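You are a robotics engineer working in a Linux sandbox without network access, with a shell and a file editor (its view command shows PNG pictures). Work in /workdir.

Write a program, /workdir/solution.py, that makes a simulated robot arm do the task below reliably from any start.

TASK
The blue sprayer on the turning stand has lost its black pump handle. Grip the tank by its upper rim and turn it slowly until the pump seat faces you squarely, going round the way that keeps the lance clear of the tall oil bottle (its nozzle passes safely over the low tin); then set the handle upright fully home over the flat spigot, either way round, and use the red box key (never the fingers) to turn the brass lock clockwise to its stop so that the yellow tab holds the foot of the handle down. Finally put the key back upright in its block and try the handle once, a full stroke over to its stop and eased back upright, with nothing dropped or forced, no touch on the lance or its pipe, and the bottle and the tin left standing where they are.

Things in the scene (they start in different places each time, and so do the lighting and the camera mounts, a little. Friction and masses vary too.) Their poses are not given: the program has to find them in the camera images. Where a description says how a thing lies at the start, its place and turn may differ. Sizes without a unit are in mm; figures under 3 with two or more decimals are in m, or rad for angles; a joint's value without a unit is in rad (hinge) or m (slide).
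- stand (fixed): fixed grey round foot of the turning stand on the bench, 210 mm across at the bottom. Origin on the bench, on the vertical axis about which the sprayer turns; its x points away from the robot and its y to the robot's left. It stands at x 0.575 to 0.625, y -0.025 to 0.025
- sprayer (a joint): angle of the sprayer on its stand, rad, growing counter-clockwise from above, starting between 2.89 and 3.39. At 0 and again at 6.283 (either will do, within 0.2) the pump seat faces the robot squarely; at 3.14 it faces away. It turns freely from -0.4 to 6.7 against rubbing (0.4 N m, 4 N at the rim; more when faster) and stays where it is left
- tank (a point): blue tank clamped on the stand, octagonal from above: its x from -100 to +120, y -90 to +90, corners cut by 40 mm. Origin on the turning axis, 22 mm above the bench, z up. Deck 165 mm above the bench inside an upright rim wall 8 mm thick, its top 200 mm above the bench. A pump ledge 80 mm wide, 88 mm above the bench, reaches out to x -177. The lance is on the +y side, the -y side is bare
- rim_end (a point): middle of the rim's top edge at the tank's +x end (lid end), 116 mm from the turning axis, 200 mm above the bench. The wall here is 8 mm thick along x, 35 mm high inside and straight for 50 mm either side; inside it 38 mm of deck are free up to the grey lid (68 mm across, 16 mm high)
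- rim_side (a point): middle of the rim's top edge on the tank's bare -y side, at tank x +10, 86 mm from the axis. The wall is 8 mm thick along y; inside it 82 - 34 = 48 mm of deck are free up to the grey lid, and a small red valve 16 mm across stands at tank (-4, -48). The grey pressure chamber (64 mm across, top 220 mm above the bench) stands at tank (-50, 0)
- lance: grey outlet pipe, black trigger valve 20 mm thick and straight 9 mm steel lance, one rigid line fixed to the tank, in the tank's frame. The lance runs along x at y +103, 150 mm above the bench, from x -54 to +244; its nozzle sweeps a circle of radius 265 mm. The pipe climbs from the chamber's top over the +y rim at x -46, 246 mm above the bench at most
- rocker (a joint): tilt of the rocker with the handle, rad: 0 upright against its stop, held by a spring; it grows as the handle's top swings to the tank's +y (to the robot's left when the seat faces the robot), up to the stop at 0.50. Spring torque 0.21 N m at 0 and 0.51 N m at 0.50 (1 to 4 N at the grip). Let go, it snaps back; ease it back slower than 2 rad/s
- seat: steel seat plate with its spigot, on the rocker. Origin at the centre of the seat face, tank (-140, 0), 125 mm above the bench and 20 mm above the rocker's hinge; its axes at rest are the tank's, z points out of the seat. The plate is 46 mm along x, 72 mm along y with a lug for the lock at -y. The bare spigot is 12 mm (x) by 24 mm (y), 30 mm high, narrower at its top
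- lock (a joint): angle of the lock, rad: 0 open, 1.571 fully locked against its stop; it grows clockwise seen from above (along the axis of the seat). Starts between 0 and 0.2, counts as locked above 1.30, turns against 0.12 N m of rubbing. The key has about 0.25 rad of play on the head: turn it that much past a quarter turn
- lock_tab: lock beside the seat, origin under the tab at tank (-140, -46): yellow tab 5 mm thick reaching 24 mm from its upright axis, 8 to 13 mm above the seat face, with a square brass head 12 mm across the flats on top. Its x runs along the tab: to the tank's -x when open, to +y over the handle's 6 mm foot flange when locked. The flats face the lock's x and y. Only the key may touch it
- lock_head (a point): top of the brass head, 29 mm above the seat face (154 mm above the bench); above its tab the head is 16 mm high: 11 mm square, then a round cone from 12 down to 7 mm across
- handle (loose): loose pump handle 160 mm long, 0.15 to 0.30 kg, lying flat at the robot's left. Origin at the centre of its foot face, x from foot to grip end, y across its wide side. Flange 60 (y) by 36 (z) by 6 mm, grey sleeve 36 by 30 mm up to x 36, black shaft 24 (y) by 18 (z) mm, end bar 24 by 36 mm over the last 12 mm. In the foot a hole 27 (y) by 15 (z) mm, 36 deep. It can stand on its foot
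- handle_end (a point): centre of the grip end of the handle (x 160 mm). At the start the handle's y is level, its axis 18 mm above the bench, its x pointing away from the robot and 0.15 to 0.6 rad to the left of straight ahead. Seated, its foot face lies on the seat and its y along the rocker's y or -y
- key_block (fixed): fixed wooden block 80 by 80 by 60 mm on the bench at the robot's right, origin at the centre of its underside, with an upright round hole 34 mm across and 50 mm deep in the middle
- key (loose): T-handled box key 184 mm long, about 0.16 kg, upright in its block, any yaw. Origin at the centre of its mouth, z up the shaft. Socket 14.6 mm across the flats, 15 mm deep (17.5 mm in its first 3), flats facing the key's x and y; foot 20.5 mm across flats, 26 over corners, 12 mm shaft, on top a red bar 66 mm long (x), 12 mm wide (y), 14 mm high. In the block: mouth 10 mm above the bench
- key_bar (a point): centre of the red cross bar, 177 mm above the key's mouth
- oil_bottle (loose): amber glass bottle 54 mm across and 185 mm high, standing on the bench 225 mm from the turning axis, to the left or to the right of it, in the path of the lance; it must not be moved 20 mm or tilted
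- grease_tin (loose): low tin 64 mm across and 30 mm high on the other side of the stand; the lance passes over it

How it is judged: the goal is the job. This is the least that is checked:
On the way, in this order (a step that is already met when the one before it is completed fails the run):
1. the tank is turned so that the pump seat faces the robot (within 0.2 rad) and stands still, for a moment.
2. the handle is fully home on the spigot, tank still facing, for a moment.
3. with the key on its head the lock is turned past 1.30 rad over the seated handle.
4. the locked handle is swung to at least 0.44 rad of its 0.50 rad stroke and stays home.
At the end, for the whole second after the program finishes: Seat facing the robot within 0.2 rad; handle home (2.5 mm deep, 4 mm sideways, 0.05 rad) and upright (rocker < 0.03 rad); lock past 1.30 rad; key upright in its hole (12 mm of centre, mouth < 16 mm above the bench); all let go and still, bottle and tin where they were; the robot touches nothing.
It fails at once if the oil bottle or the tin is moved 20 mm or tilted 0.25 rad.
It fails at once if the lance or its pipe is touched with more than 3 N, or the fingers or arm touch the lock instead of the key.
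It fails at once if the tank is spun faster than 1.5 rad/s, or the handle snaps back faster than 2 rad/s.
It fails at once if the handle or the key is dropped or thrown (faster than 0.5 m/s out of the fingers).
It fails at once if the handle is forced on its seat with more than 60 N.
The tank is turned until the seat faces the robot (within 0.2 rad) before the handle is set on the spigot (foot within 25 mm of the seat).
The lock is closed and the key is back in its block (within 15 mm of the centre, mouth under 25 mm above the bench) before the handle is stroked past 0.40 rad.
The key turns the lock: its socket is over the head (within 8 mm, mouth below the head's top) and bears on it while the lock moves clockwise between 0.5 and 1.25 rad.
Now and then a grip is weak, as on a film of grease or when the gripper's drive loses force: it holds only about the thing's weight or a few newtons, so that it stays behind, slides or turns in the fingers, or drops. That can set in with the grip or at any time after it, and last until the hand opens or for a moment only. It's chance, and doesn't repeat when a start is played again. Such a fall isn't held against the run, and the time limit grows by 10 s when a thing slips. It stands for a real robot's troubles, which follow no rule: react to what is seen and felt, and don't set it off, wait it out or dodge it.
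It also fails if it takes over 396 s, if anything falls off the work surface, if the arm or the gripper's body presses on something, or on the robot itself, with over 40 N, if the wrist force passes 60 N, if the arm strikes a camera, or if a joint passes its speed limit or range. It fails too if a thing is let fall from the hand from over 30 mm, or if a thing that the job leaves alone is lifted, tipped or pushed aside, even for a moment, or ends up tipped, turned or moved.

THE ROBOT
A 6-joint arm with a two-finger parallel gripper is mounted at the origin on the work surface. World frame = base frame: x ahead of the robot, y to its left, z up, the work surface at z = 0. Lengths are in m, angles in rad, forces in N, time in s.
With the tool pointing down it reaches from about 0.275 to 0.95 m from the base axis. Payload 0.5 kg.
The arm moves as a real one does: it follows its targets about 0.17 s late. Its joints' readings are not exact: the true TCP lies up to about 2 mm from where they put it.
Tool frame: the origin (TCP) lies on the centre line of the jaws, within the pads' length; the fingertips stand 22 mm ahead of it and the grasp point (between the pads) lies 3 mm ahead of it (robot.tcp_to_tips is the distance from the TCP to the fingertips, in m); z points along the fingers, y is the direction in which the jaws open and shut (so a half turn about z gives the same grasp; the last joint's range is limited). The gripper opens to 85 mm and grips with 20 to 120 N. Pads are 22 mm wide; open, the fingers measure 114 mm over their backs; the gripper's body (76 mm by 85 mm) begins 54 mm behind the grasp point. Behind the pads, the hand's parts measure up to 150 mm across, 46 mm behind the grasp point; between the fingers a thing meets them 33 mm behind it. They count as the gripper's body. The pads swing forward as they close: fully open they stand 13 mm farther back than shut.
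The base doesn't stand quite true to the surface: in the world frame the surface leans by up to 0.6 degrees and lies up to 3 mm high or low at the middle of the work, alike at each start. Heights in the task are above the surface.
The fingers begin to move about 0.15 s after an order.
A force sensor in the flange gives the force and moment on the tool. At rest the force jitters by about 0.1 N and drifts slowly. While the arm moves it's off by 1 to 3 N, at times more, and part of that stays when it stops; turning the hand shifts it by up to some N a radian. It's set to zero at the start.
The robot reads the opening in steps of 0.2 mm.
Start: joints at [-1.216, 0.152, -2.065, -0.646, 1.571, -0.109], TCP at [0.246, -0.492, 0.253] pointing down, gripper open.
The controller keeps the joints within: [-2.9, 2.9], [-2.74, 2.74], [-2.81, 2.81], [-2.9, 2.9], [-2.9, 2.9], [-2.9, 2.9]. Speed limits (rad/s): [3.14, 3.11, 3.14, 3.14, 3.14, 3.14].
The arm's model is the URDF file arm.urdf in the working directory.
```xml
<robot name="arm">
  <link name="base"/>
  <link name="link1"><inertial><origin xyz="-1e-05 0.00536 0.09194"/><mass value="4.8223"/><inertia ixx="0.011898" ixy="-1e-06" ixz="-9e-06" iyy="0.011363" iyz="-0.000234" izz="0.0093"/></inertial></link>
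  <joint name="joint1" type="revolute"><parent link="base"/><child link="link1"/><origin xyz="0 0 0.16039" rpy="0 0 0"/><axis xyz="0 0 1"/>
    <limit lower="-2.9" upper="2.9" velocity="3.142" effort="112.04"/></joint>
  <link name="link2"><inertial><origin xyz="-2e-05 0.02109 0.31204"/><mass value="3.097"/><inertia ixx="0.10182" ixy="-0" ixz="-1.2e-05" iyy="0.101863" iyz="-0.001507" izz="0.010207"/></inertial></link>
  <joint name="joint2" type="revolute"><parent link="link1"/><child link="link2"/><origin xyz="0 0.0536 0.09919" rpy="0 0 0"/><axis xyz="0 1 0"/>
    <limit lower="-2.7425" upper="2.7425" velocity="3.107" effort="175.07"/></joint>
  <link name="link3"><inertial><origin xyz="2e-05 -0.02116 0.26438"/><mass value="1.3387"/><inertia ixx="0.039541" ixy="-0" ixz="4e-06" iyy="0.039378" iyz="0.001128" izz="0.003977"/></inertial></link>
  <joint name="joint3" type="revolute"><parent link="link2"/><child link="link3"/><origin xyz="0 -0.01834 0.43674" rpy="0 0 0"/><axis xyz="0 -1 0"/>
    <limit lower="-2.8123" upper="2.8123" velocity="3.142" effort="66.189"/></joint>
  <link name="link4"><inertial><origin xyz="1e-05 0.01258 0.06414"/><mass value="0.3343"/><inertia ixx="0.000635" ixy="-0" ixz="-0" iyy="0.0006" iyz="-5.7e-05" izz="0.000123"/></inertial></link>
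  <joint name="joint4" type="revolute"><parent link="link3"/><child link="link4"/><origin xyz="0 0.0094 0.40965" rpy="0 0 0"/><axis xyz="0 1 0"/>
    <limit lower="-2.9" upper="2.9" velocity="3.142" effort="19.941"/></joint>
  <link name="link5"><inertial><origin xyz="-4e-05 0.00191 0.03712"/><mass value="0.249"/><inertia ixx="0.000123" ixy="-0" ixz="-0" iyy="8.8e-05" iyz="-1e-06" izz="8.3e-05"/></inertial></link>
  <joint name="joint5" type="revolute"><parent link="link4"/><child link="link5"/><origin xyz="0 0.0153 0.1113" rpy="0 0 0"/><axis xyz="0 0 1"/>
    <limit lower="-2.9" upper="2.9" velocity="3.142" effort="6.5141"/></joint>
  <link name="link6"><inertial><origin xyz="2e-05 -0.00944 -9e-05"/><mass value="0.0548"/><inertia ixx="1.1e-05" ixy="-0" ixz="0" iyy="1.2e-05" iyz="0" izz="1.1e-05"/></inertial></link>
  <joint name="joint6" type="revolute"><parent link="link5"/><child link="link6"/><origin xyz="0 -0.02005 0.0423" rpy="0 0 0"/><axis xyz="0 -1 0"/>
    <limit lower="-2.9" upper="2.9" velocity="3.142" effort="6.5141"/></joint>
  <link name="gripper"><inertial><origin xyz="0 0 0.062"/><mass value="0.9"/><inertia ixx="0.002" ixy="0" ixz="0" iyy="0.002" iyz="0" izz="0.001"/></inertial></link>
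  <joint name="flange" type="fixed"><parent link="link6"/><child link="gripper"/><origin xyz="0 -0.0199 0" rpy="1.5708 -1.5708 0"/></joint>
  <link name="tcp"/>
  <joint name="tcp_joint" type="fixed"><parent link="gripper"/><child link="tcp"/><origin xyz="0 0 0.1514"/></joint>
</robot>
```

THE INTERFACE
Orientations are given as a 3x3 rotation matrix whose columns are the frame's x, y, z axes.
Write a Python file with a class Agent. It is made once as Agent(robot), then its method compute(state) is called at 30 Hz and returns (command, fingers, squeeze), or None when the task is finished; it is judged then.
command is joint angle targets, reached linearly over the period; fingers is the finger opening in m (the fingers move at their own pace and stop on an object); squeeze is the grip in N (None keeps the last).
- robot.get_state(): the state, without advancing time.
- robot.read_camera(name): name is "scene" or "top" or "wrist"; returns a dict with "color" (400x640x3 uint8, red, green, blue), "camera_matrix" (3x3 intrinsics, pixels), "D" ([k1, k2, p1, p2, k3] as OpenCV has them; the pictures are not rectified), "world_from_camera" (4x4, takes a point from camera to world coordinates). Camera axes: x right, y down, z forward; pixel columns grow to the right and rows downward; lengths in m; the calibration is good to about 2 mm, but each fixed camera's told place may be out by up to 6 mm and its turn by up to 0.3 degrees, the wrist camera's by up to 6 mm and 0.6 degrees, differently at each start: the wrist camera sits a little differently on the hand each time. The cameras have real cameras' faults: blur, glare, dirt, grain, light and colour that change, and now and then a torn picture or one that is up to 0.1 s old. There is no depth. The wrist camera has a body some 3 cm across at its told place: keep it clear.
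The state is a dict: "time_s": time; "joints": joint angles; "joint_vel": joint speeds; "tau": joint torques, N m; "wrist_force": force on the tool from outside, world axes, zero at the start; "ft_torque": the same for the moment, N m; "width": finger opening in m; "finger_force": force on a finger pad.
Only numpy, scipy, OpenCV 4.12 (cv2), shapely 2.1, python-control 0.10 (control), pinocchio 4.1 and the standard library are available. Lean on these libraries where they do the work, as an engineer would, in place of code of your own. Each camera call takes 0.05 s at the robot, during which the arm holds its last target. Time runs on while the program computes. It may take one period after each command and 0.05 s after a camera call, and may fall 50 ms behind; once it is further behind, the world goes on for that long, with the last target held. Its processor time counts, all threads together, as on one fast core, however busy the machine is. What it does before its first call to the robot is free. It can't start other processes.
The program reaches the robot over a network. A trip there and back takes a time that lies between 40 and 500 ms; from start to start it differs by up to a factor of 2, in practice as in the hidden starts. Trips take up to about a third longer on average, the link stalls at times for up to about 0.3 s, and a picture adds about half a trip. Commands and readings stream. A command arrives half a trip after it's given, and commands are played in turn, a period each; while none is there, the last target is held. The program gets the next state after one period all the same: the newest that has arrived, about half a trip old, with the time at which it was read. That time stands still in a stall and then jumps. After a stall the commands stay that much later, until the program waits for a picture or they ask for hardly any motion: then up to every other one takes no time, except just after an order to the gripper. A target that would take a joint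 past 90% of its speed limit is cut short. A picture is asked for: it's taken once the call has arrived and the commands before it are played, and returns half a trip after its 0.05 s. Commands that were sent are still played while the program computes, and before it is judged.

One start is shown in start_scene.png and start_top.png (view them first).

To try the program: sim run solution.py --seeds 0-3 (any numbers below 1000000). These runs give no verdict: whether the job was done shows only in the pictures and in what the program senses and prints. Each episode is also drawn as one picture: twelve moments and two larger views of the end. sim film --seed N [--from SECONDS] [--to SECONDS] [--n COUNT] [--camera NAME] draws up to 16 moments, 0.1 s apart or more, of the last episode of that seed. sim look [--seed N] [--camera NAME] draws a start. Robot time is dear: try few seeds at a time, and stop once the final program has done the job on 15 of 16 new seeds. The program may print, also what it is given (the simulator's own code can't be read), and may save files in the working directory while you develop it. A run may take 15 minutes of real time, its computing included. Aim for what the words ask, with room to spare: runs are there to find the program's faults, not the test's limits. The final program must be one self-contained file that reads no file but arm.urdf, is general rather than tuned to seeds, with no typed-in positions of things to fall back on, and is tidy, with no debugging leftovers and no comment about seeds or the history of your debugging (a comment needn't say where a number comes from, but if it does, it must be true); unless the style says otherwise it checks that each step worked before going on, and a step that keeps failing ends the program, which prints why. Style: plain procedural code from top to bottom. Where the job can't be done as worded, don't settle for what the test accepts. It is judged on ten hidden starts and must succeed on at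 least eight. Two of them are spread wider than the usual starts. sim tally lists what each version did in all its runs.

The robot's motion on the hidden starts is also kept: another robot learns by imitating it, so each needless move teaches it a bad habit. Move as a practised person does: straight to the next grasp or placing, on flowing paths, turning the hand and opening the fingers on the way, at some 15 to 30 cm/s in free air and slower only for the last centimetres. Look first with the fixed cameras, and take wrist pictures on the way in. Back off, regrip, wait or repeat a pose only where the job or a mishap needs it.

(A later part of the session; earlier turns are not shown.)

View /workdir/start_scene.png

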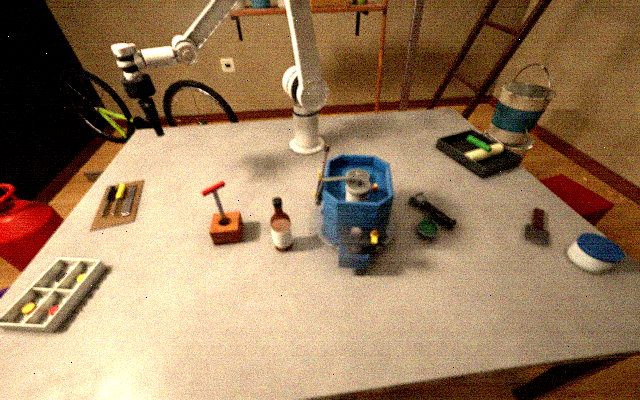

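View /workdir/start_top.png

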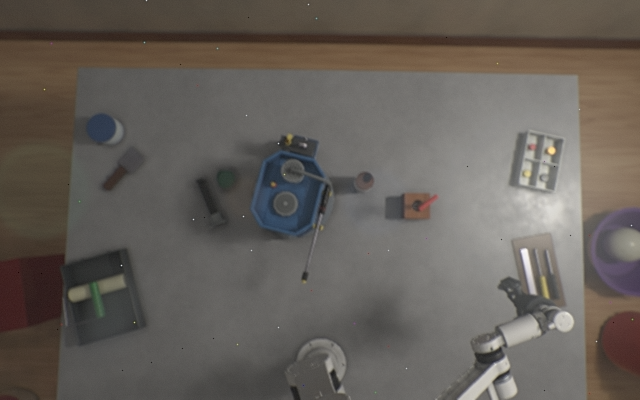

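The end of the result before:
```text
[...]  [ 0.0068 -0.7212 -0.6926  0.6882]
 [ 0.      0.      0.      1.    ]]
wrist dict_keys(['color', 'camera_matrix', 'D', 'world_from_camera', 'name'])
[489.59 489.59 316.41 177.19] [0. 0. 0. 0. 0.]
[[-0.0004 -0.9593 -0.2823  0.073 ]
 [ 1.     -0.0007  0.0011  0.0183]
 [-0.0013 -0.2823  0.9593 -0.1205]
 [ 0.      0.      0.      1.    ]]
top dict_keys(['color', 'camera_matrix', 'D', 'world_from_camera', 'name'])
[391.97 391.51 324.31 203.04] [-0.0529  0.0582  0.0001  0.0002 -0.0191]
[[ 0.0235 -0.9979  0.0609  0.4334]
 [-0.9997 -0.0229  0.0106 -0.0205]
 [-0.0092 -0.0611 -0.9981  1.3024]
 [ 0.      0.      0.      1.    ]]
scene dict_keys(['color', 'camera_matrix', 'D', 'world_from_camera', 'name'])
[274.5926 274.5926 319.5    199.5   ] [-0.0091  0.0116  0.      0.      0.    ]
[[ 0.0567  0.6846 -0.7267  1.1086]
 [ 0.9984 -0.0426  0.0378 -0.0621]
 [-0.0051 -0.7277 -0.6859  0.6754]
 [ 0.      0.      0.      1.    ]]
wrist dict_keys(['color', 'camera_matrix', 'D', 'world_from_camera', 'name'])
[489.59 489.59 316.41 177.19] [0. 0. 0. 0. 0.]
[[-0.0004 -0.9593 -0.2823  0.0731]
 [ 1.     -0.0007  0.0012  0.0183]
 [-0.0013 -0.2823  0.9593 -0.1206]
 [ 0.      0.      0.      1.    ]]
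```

```bash
cd /workdir/dev; cat > mont.py <<'E'
import pickle,glob,numpy as np,cv2
fs=sorted(glob.glob('../data/p0*'))
for nm,k,(x0,x1,y0,y1) in [('top',0,(160,480,100,310)),('scene',1,(110,470,120,330))]:
    ims=[]
    for f in fs:
        d=pickle.load(open(f,'rb'))
        ims.append(cv2.resize(d['pics'][k]['color'][y0:y1,x0:x1,::-1],None,fx=2,fy=2,interpolation=cv2.INTER_CUBIC))
    cv2.imwrite(f'../pics/m_{nm}.png',np.vstack([np.hstack(ims[i:i+3]) for i in range(0,12,3)]))
E
python mont.py
```

View /workdir/pics/m_top.png

View /workdir/pics/m_scene.png

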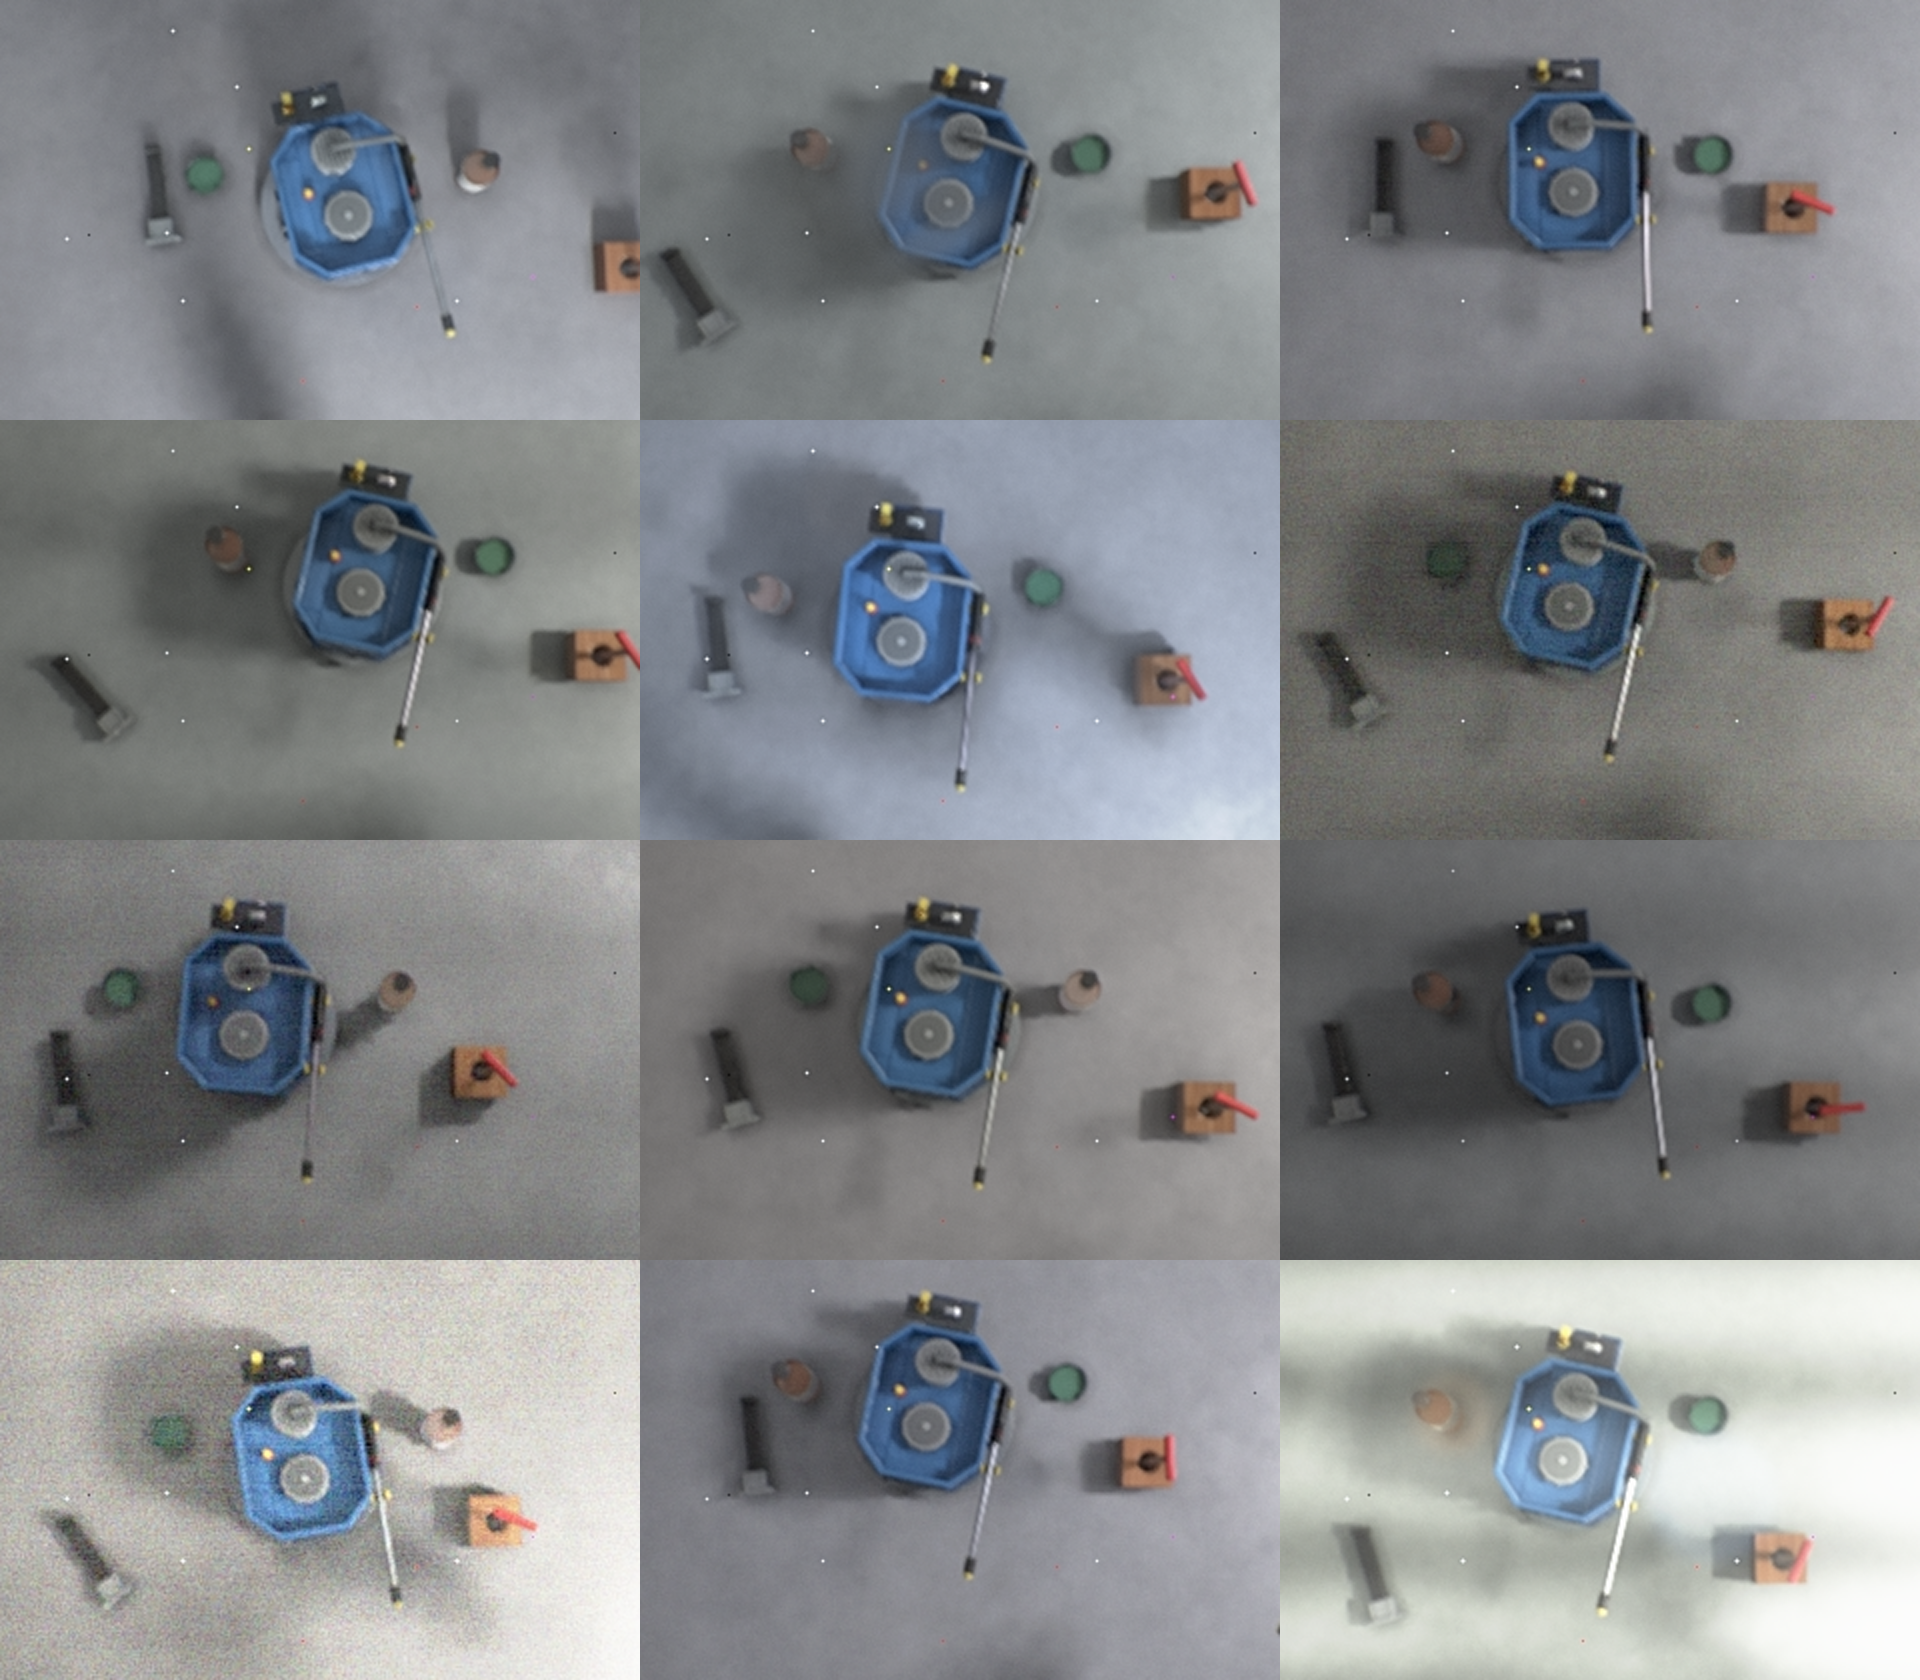

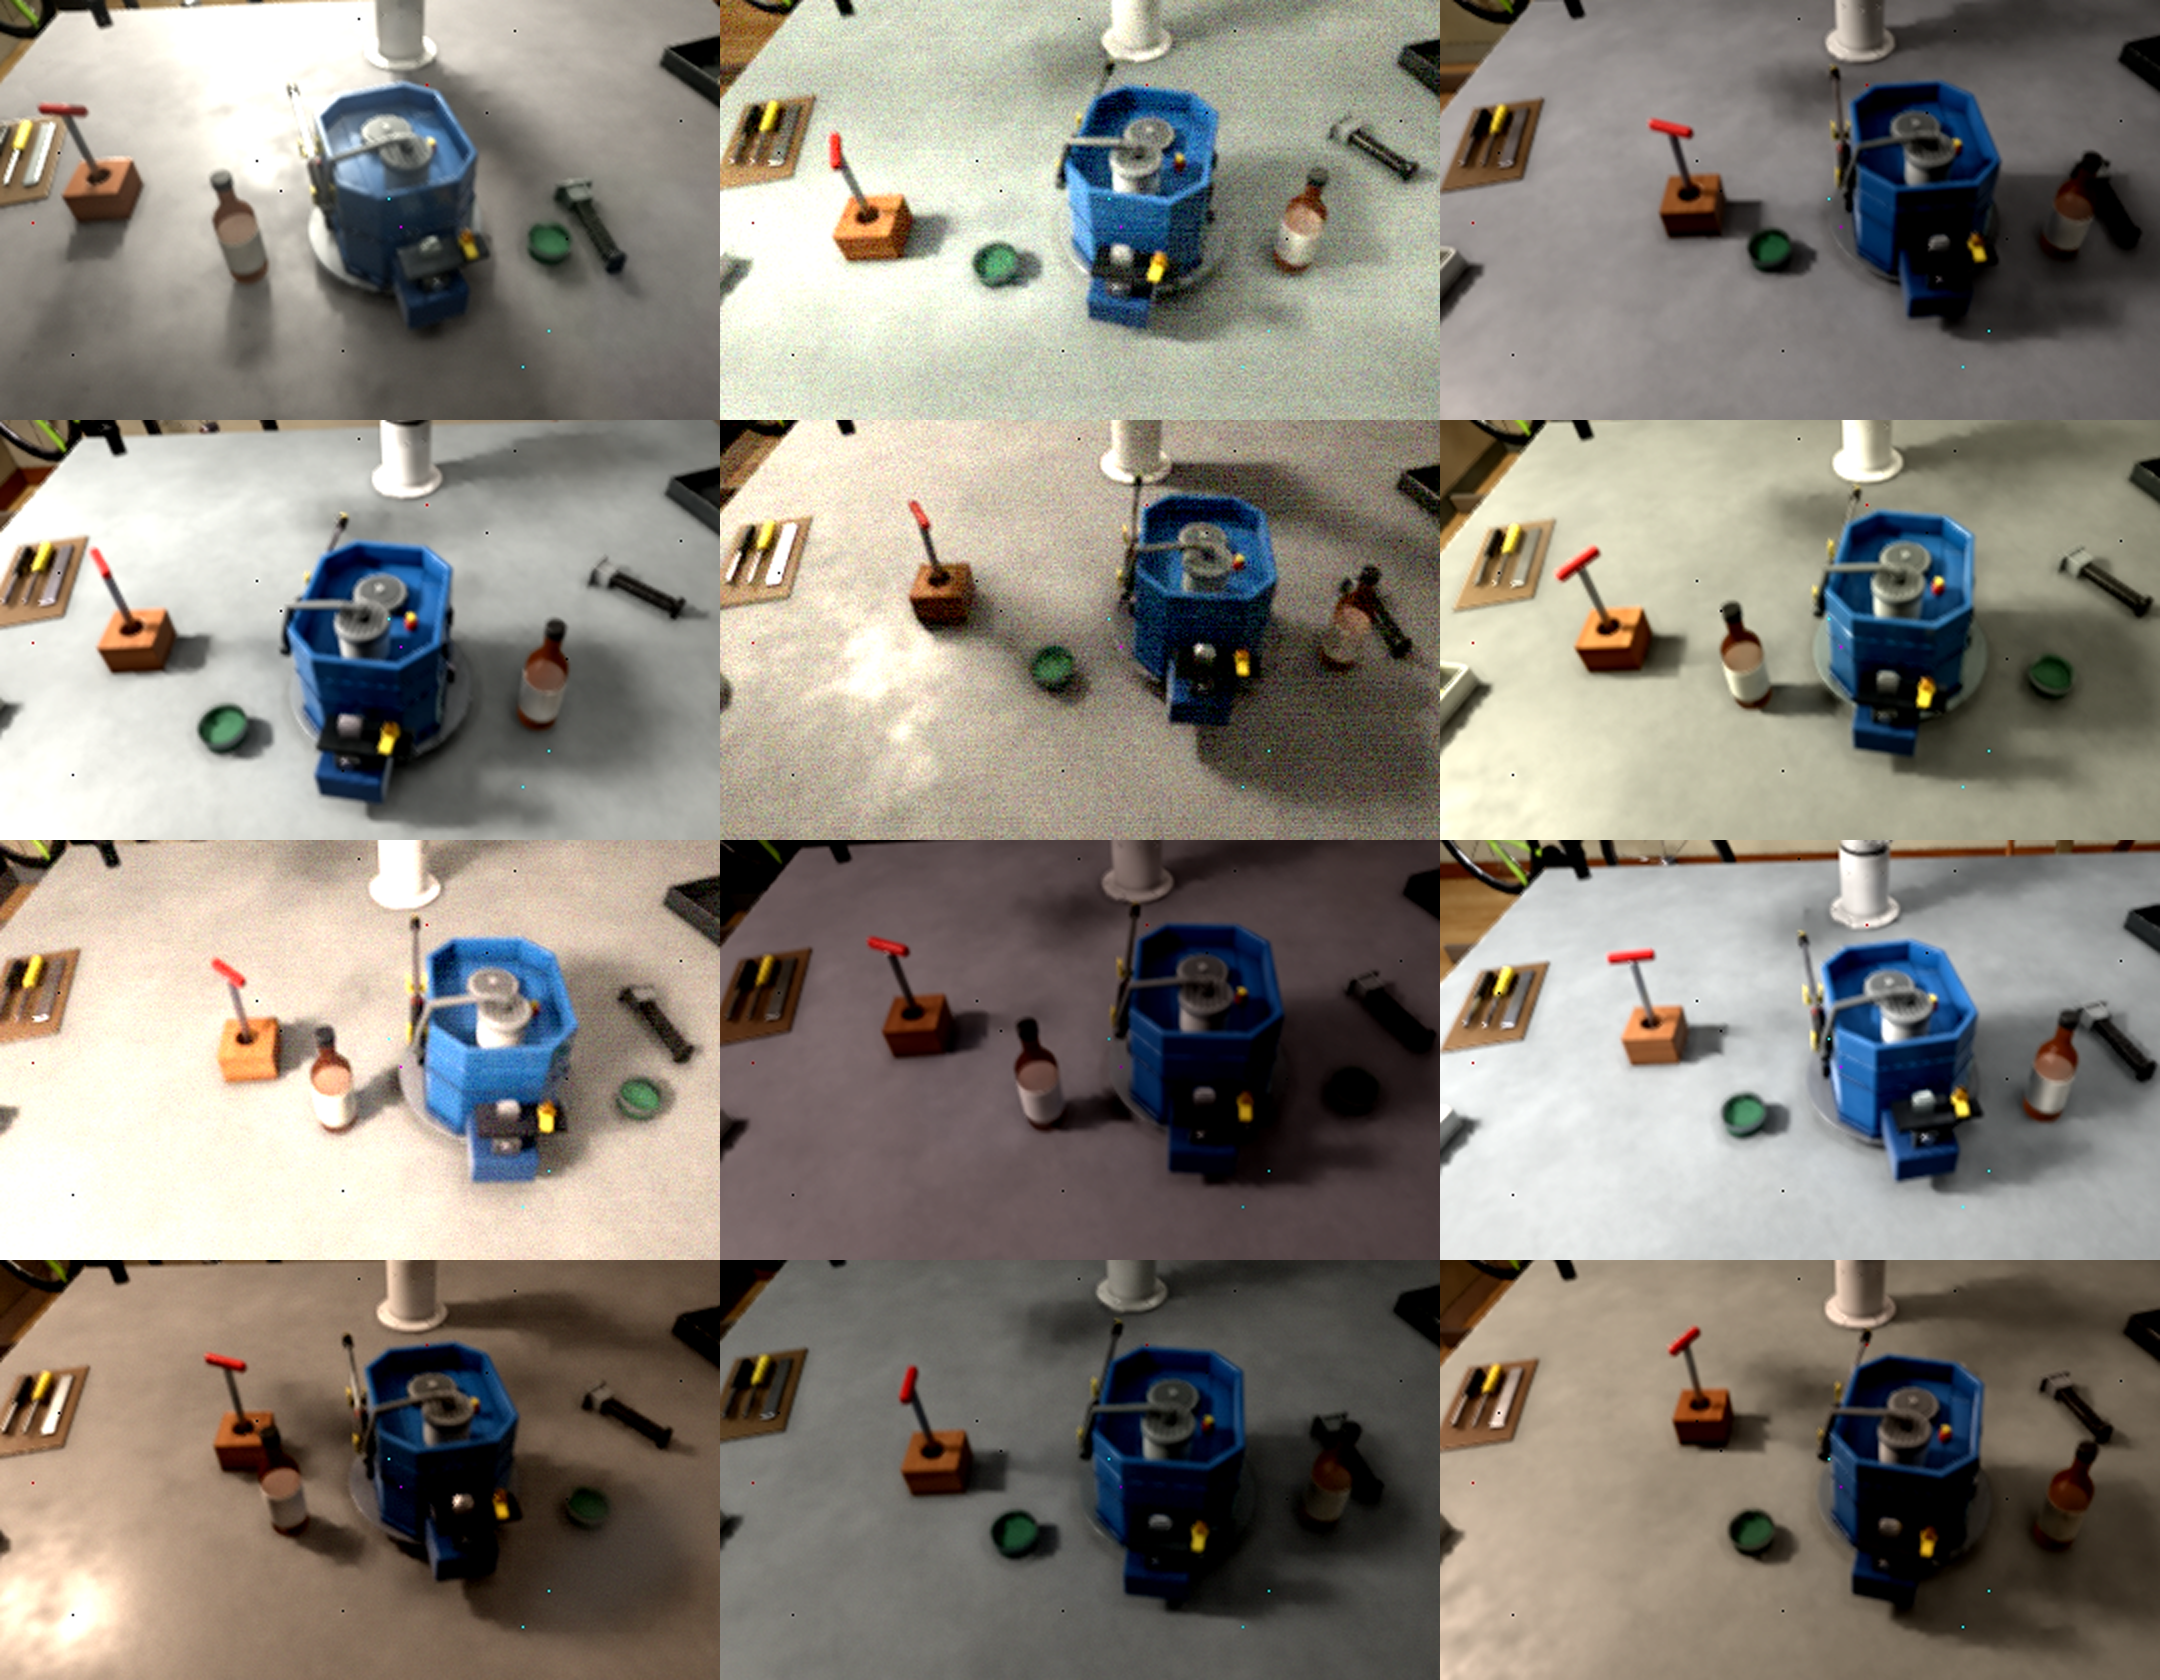

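```bash
cd /workdir/dev; cat > m2.py <<'E'
import pickle,glob,numpy as np,cv2
fs=sorted(glob.glob('../data/p0*'))
ims=[pickle.load(open(f,'rb'))['pics'][2]['color'][:,:,::-1] for f in fs]
cv2.imwrite('../pics/m_wrist.png',np.vstack([np.hstack(ims[i:i+3]) for i in range(0,12,3)]))
def project(p,P):
    T=np.linalg.inv(p['world_from_camera'])
    return cv2.projectPoints(P.reshape(-1,1,3),cv2.Rodrigues(T[:3,:3])[0],T[:3,3],p['camera_matrix'],np.array(p['D']))[0].reshape(P.shape[:-1]+(2,))
ims=[]
for f in fs:
    p=pickle.load(open(f,'rb'))['pics'][0]
    X,Y=np.meshgrid(0.85-np.arange(300)*.002,0.65-np.arange(650)*.002,indexing='ij')
    uv=project(p,np.dstack([X,Y,X*0+0.02])).astype(np.float32)
    im=cv2.remap(p['color'][:,:,::-1],uv,None,cv2.INTER_CUBIC).copy()
    im[25::50,::4]=(0,255,255); im[::4,25::50]=(0,255,255)
    ims.append(im)
cv2.imwrite('../pics/m_plan.png',np.vstack([np.hstack(ims[i:i+3]) for i in range(0,12,3)]))
E
python m2.py
```

View /workdir/pics/m_wrist.png

View /workdir/pics/m_plan.png

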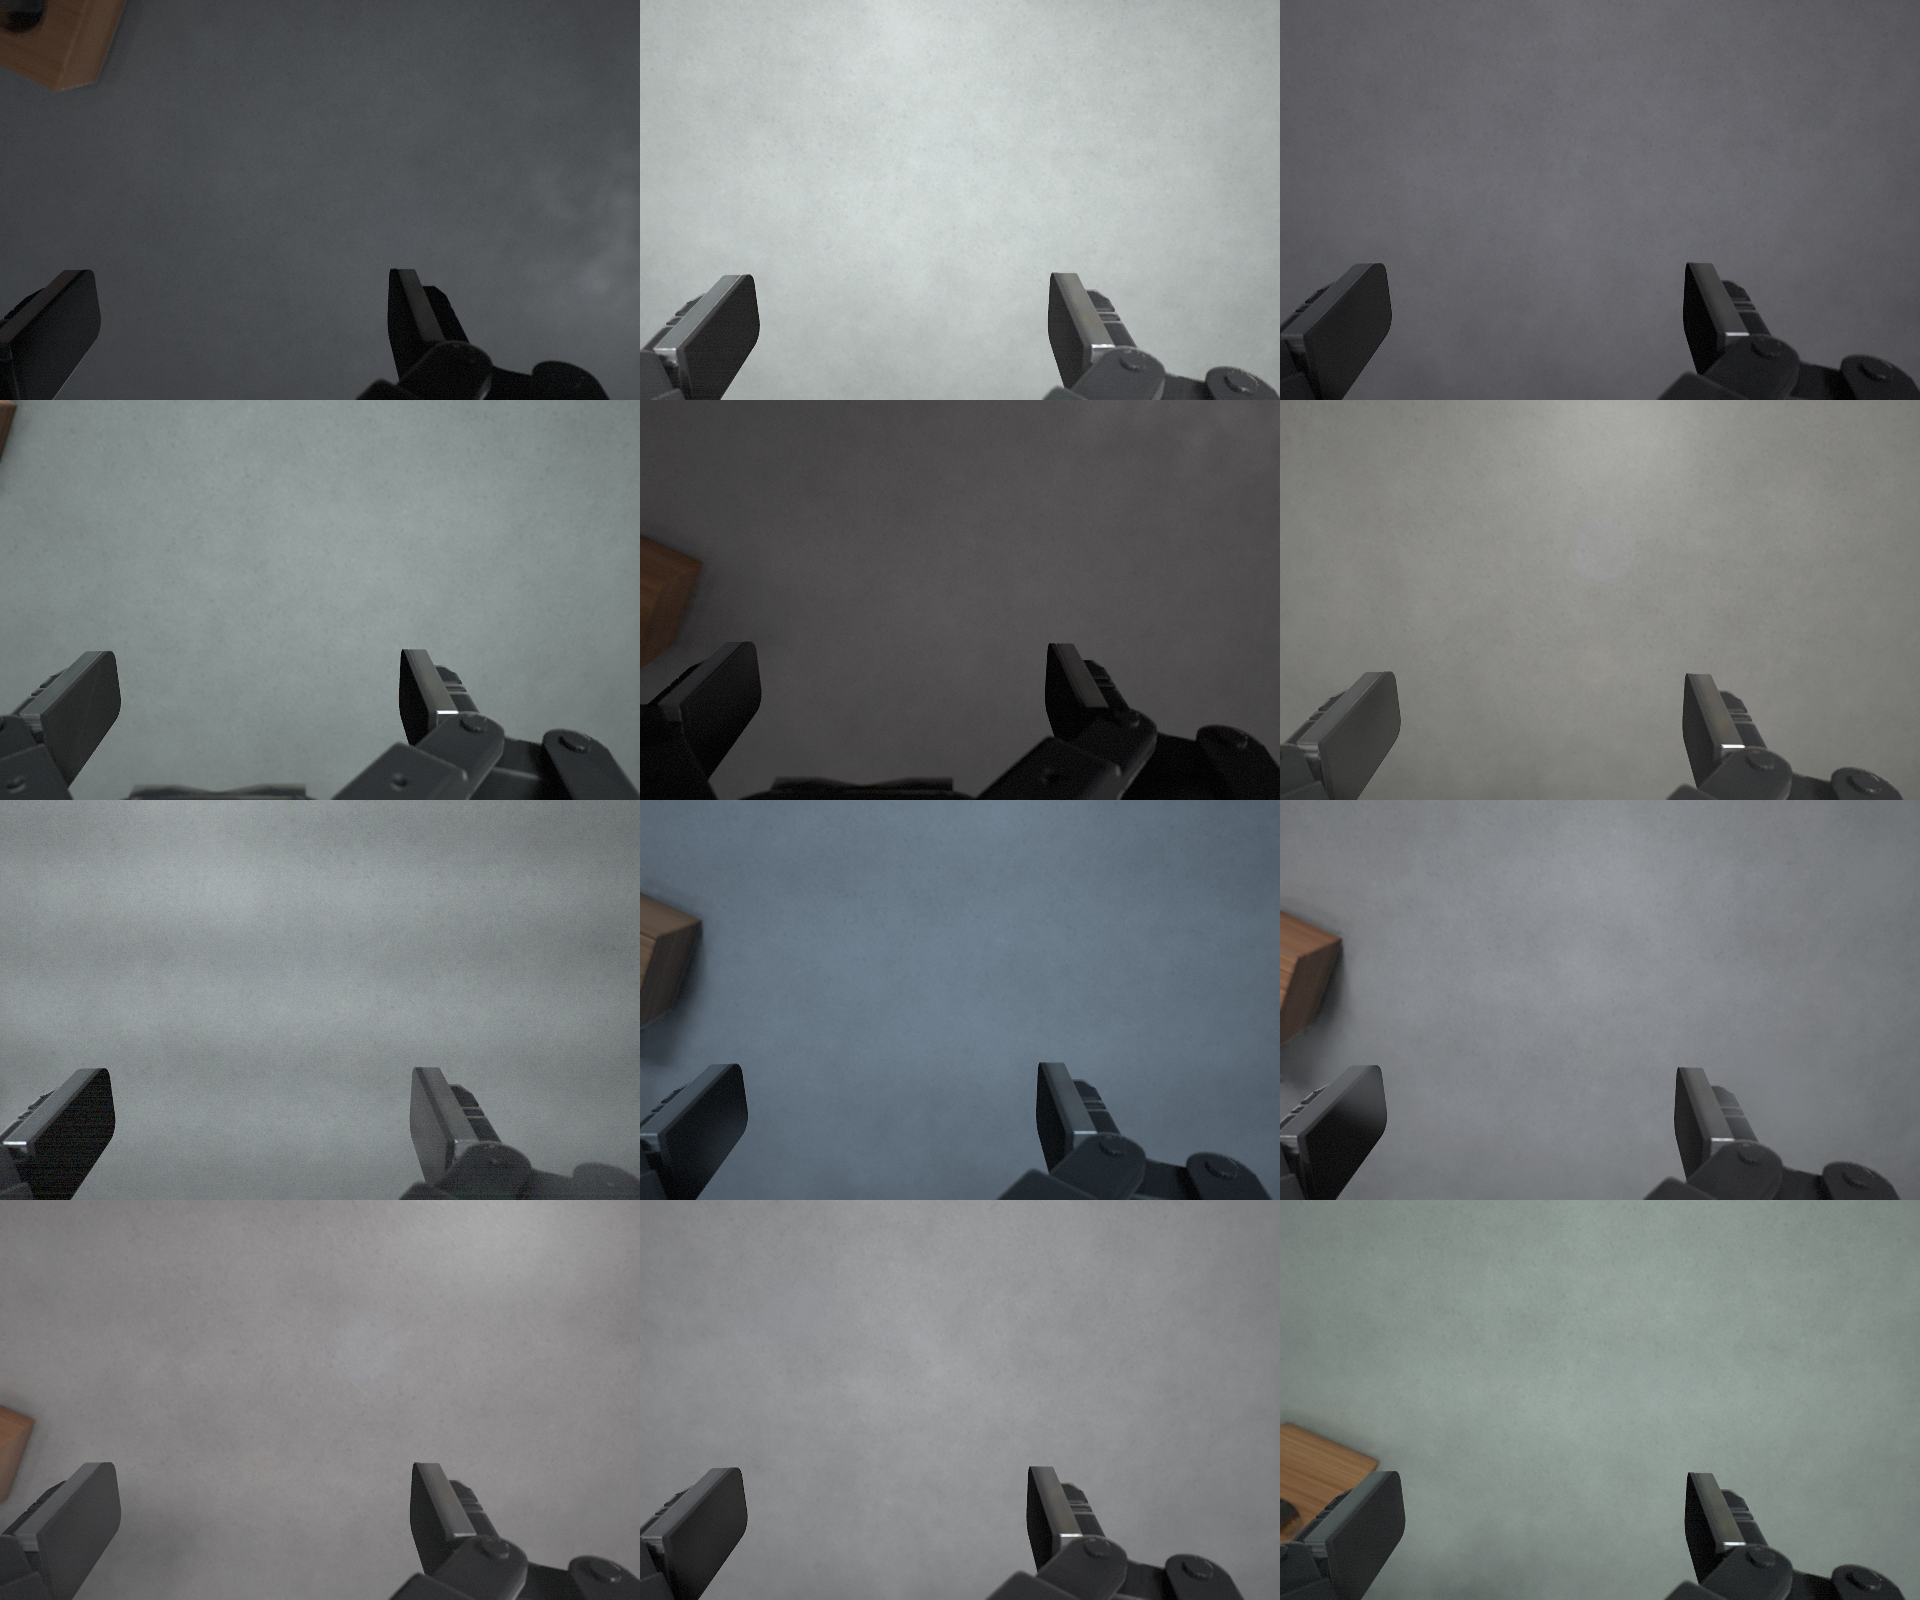

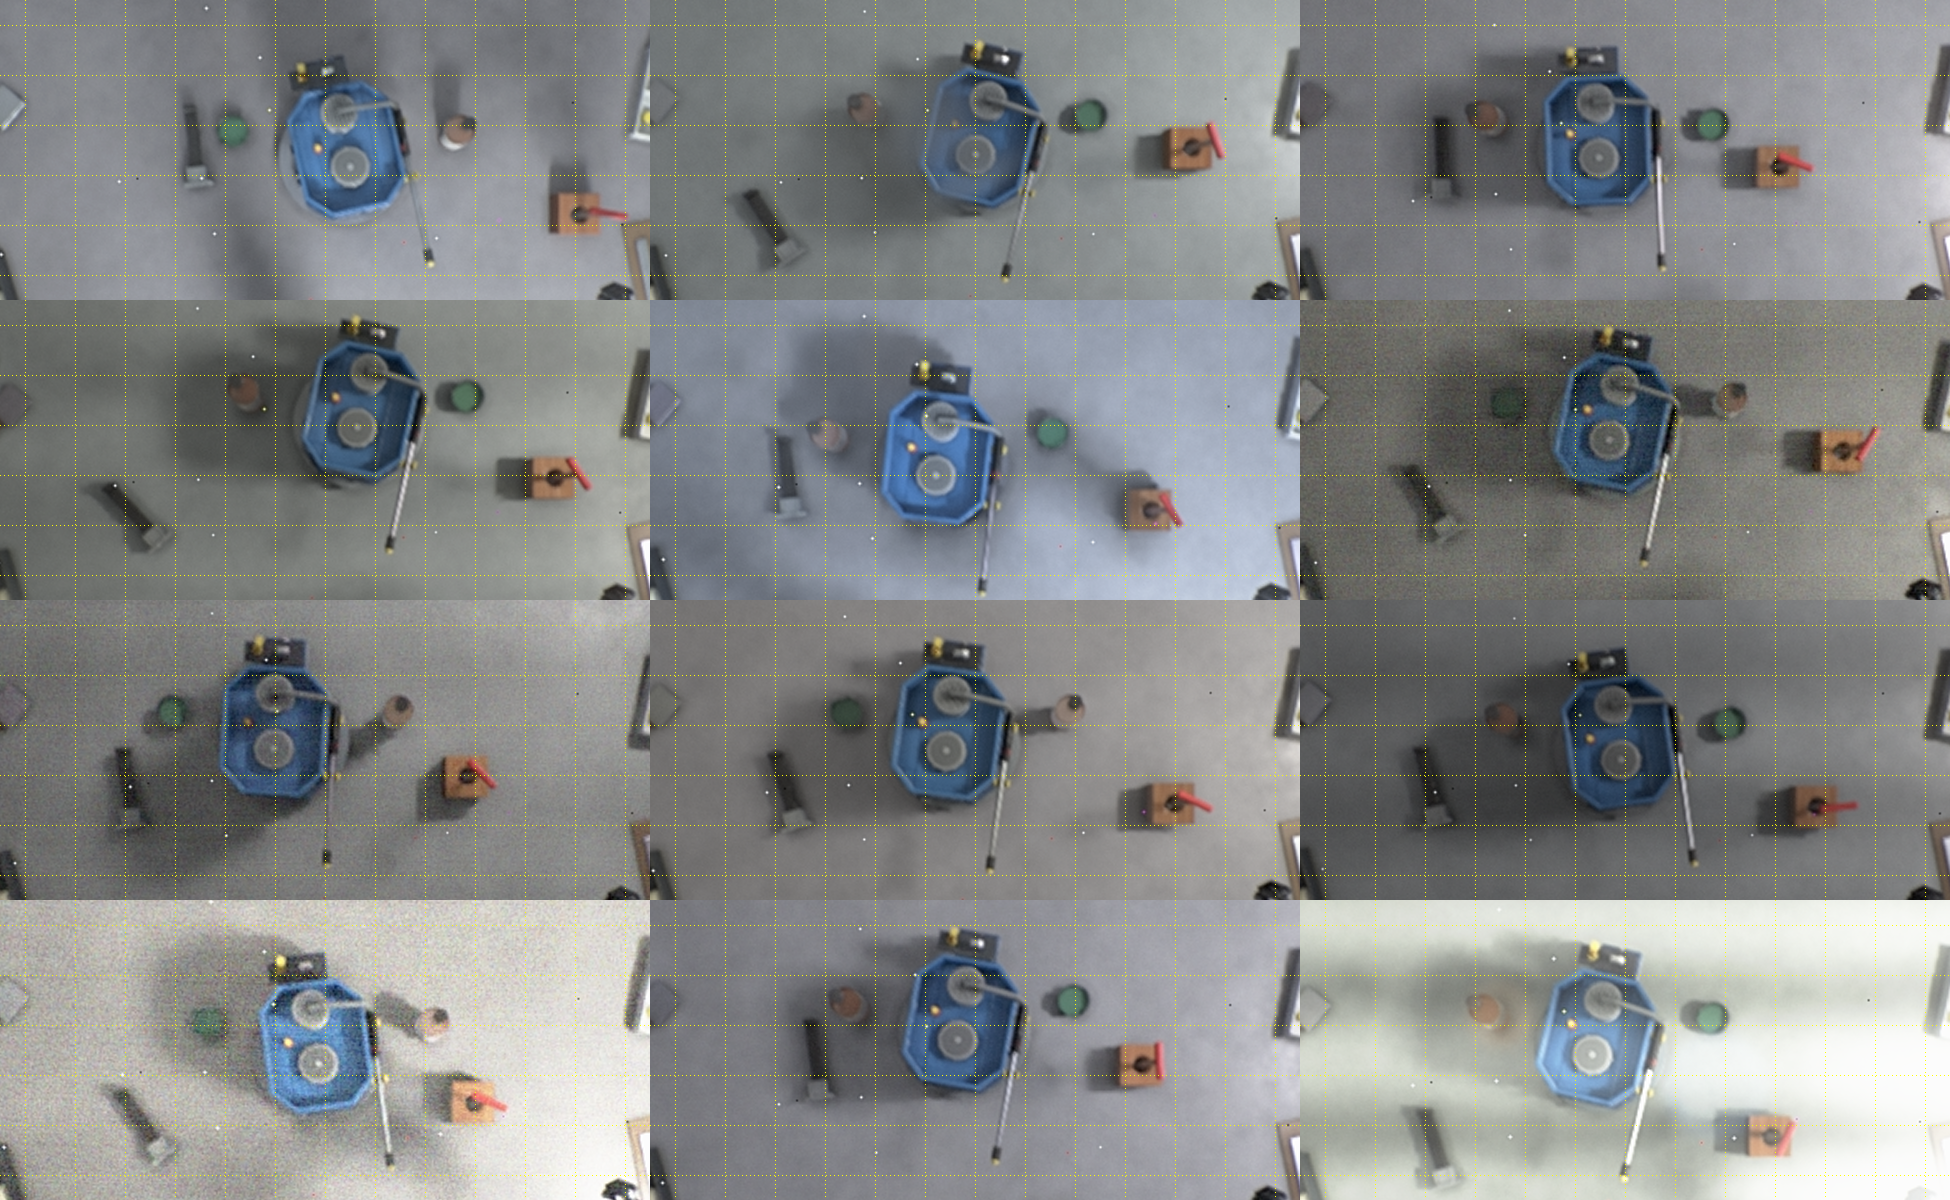

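```bash
cd /workdir/dev; cat > base0.py <<'E'
import numpy as np, cv2, pinocchio as pin, pickle, time
from types import SimpleNamespace as NS
from scipy.spatial.transform import Rotation as Rot
from scipy.ndimage import convolve1d
DT=1/30
MODEL=pin.buildModelFromUrdf('arm.urdf'); DATA=MODEL.createData(); TCP=MODEL.getFrameId('tcp')
DOWN=np.diag([1.,-1,-1,1])
def frame(x=0,y=0,z=0,yaw=0,pitch=0,roll=0):
    T=np.eye(4); T[:3,:3]=Rot.from_euler('ZYX',[yaw,pitch,roll]).as_matrix(); T[:3,3]=x,y,z; return T
def coords(T): return np.r_[T[:3,3],Rot.from_matrix(T[:3,:3]).as_euler('ZYX')]
TH=frame(z=.003)@DOWN
def fk(q):
    pin.framesForwardKinematics(MODEL,DATA,np.asarray(q,float)); return DATA.oMf[TCP].homogeneous@TH
def ik(T,q):
    G=pin.SE3(T@np.linalg.inv(TH))
    for _ in range(20):
        pin.framesForwardKinematics(MODEL,DATA,q)
        e=pin.log(DATA.oMf[TCP].actInv(G)).vector
        if np.abs(e).max()<1e-6: break
        q=q+np.linalg.solve(pin.computeFrameJacobian(MODEL,DATA,q,TCP,pin.LOCAL),e)
    return q
def step(a,T=None):
    if T is not None: a.q=ik(T,a.q); a.pose=T
    a.log.append((a.state,a.q.copy(),a.fingers))
    yield a.q,a.fingers,a.squeeze
def hold(a,s):
    for _ in range(round(s/DT)): yield from step(a)
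def glide(a,*legs,blend=.6):
    pts=[coords(a.pose)]; ts=[0]
    for T,v in legs:
        c=coords(T); d=c-pts[-1]; ts.append(ts[-1]+max(np.linalg.norm(d[:3])/v,np.linalg.norm(d[3:])/(v*5),DT)); pts.append(c)
    n=round(blend/DT/2); t=np.arange(-n,ts[-1]/DT+n+1)*DT
    P=np.array([np.interp(t,ts,c) for c in np.transpose(pts)]).T
    w=np.hanning(2*n+3)[1:-1]
    for c in convolve1d(P,w/w.sum(),axis=0,mode='nearest'): yield from step(a,frame(*c))
def snap(a,tag,name='wrist'):
    yield from hold(a,.2)
    p=a.robot.read_camera(name); p['name']=name; p['tag']=tag; p['state']=a.robot.get_state(); p['cmd']=a.pose; a.pics.append(p)
class Agent:
    def __init__(s,robot):
        s.a=NS(robot=robot,log=[],pics=[],fingers=.085,squeeze=40); s.j=job(s.a)
    def compute(s,st):
        s.a.state=st
        r=next(s.j,None)
        if r is None: pickle.dump((s.a.log,s.a.pics),open('/workdir/data/%s.pkl'%NAME,'wb'))
        return r
E
cat base0.py > probe1.py; cat >> probe1.py <<'E'
NAME='p1'
def job(a):
    a.q=np.array(a.state['joints']); a.pose=fk(a.q)
    yield from snap(a,'top','top')
    yield from snap(a,'start')
    for tag,T in [('key',frame(.46,-.50,.27,yaw=0)),('key2',frame(.46,-.50,.23,yaw=.5)),('tank',frame(.56,-.05,.34,yaw=np.pi/2)),('tank2',frame(.52,0,.30,yaw=np.pi/2)),('tank3',frame(.56,0.03,.34,yaw=-np.pi/2)),
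       ('seat',frame(.74,0.03,.30,yaw=0)),('seat2',frame(.72,0.04,.24,yaw=0)),('mid',frame(.55,.2,.33)),('handle',frame(.53,.28,.2,yaw=.15)),('handle2',frame(.56,.30,.25,yaw=.15,pitch=.75)),
       ('mid2',frame(.40,.3,.3,yaw=0,pitch=0)),('place',frame(.40,.25,.25,yaw=0,pitch=-.785))]:
        yield from glide(a,(T,.25)); yield from snap(a,tag); print(tag,a.q.round(2),(a.pics[-1]['state']['joints']-a.q).round(4),a.pics[-1]['state']['wrist_force'].round(2),a.pics[-1]['state']['ft_torque'].round(3))
    for w in (.06,.04,.024,.012,0):
        a.fingers=w; yield from hold(a,.6); yield from snap(a,'w%g'%w); print(a.pics[-1]['state']['width'],a.pics[-1]['state']['finger_force'])
E
cd ..; time sim run dev/probe1.py --seeds 1
```

```text
seed 1: ran (38.66 s)
  peaks (forces smoothed over 0.04 s; joint_speed as a share of its limit): {'wrist_N': 1.7, 'joint_speed': 0.71}
  printed:
    key [-0.92  0.39 -1.69 -0.51  1.57 -0.92] [-0.0004 -0.0006 -0.0004 -0.0001  0.      0.0001] [ 1.89  5.89 -1.54] [0.029 0.011 0.101]
    key2 [-0.92  0.44 -1.73 -0.6   1.57 -1.42] [ 0.     -0.0002  0.0011  0.0006  0.      0.0001] [1.   6.88 0.63] [ 0.037 -0.015  0.108]
    tank [-0.2   0.07 -1.91 -0.4   1.57 -1.77] [-0.0007 -0.0025 -0.0007 -0.0003  0.     -0.    ] [-3.78  8.52 -0.21] [0.048 0.024 0.105]
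    tank2 [-0.12  0.01 -2.07 -0.52  1.57 -1.69] [-0.0003  0.0003  0.0005  0.0001  0.     -0.0001] [-2.84  8.44  0.26] [0.055 0.011 0.08 ]
    tank3 [-0.05  0.06 -1.91 -0.4   1.57  1.52] [-0.     -0.0006 -0.0007 -0.0005 -0.     -0.    ] [-1.64 -0.35 -0.1 ] [ 0.005  0.012 -0.016]
    seat [-0.04  0.49 -1.46 -0.38  1.57 -0.04] [ 0.0001 -0.0005 -0.0002 -0.      0.      0.0002] [ 2.    4.92 -0.22] [0.024 0.001 0.095]
    seat2 [-0.03  0.51 -1.6  -0.53  1.57 -0.03] [-0.0001 -0.0002  0.0005  0.0001  0.     -0.0001] [2.34 4.37 0.94] [ 0.02  -0.015  0.078]
    mid [ 0.25  0.13 -1.87 -0.42  1.57  0.25] [-0.0004  0.0005  0.0001 -0.0001  0.      0.    ] [1.58 4.76 0.13] [ 0.028 -0.001  0.089]
    handle [ 0.39  0.33 -1.99 -0.75  1.57  0.24] [-0.0003 -0.0009  0.0004  0.0001  0.      0.0002] [2.12 5.54 0.27] [ 0.034 -0.009  0.089]
    handle2 [ 0.35  0.62 -1.25  0.44  1.71  0.15] [ 0.0007 -0.0011 -0.0013 -0.0005 -0.0002  0.    ] [ 2.92  6.43 -4.53] [ 0.178 -0.437  0.081]
    mid2 [ 0.52 -0.03 -2.12 -0.51  1.57  0.52] [-0.0015  0.0024  0.0017  0.0009  0.0006 -0.0005] [2.55 5.11 0.29] [ 0.034 -0.011  0.096]
    place [ 0.59  0.27 -2.57 -1.96  1.16  0.45] [-0.     -0.0031  0.0004  0.0004  0.0001  0.0007] [-2.64  5.04  2.68] [-0.042  0.415  0.058]
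    0.059976 0.0
    0.039984 0.0
    0.023912 0.0
    0.011956 0.0
    0.0 0.0
seed 1 drawn, picture: /workdir/pics/film_13_1.png
1 run

real	1m4.408s
user	0m0.049s
sys	0m0.016s
```

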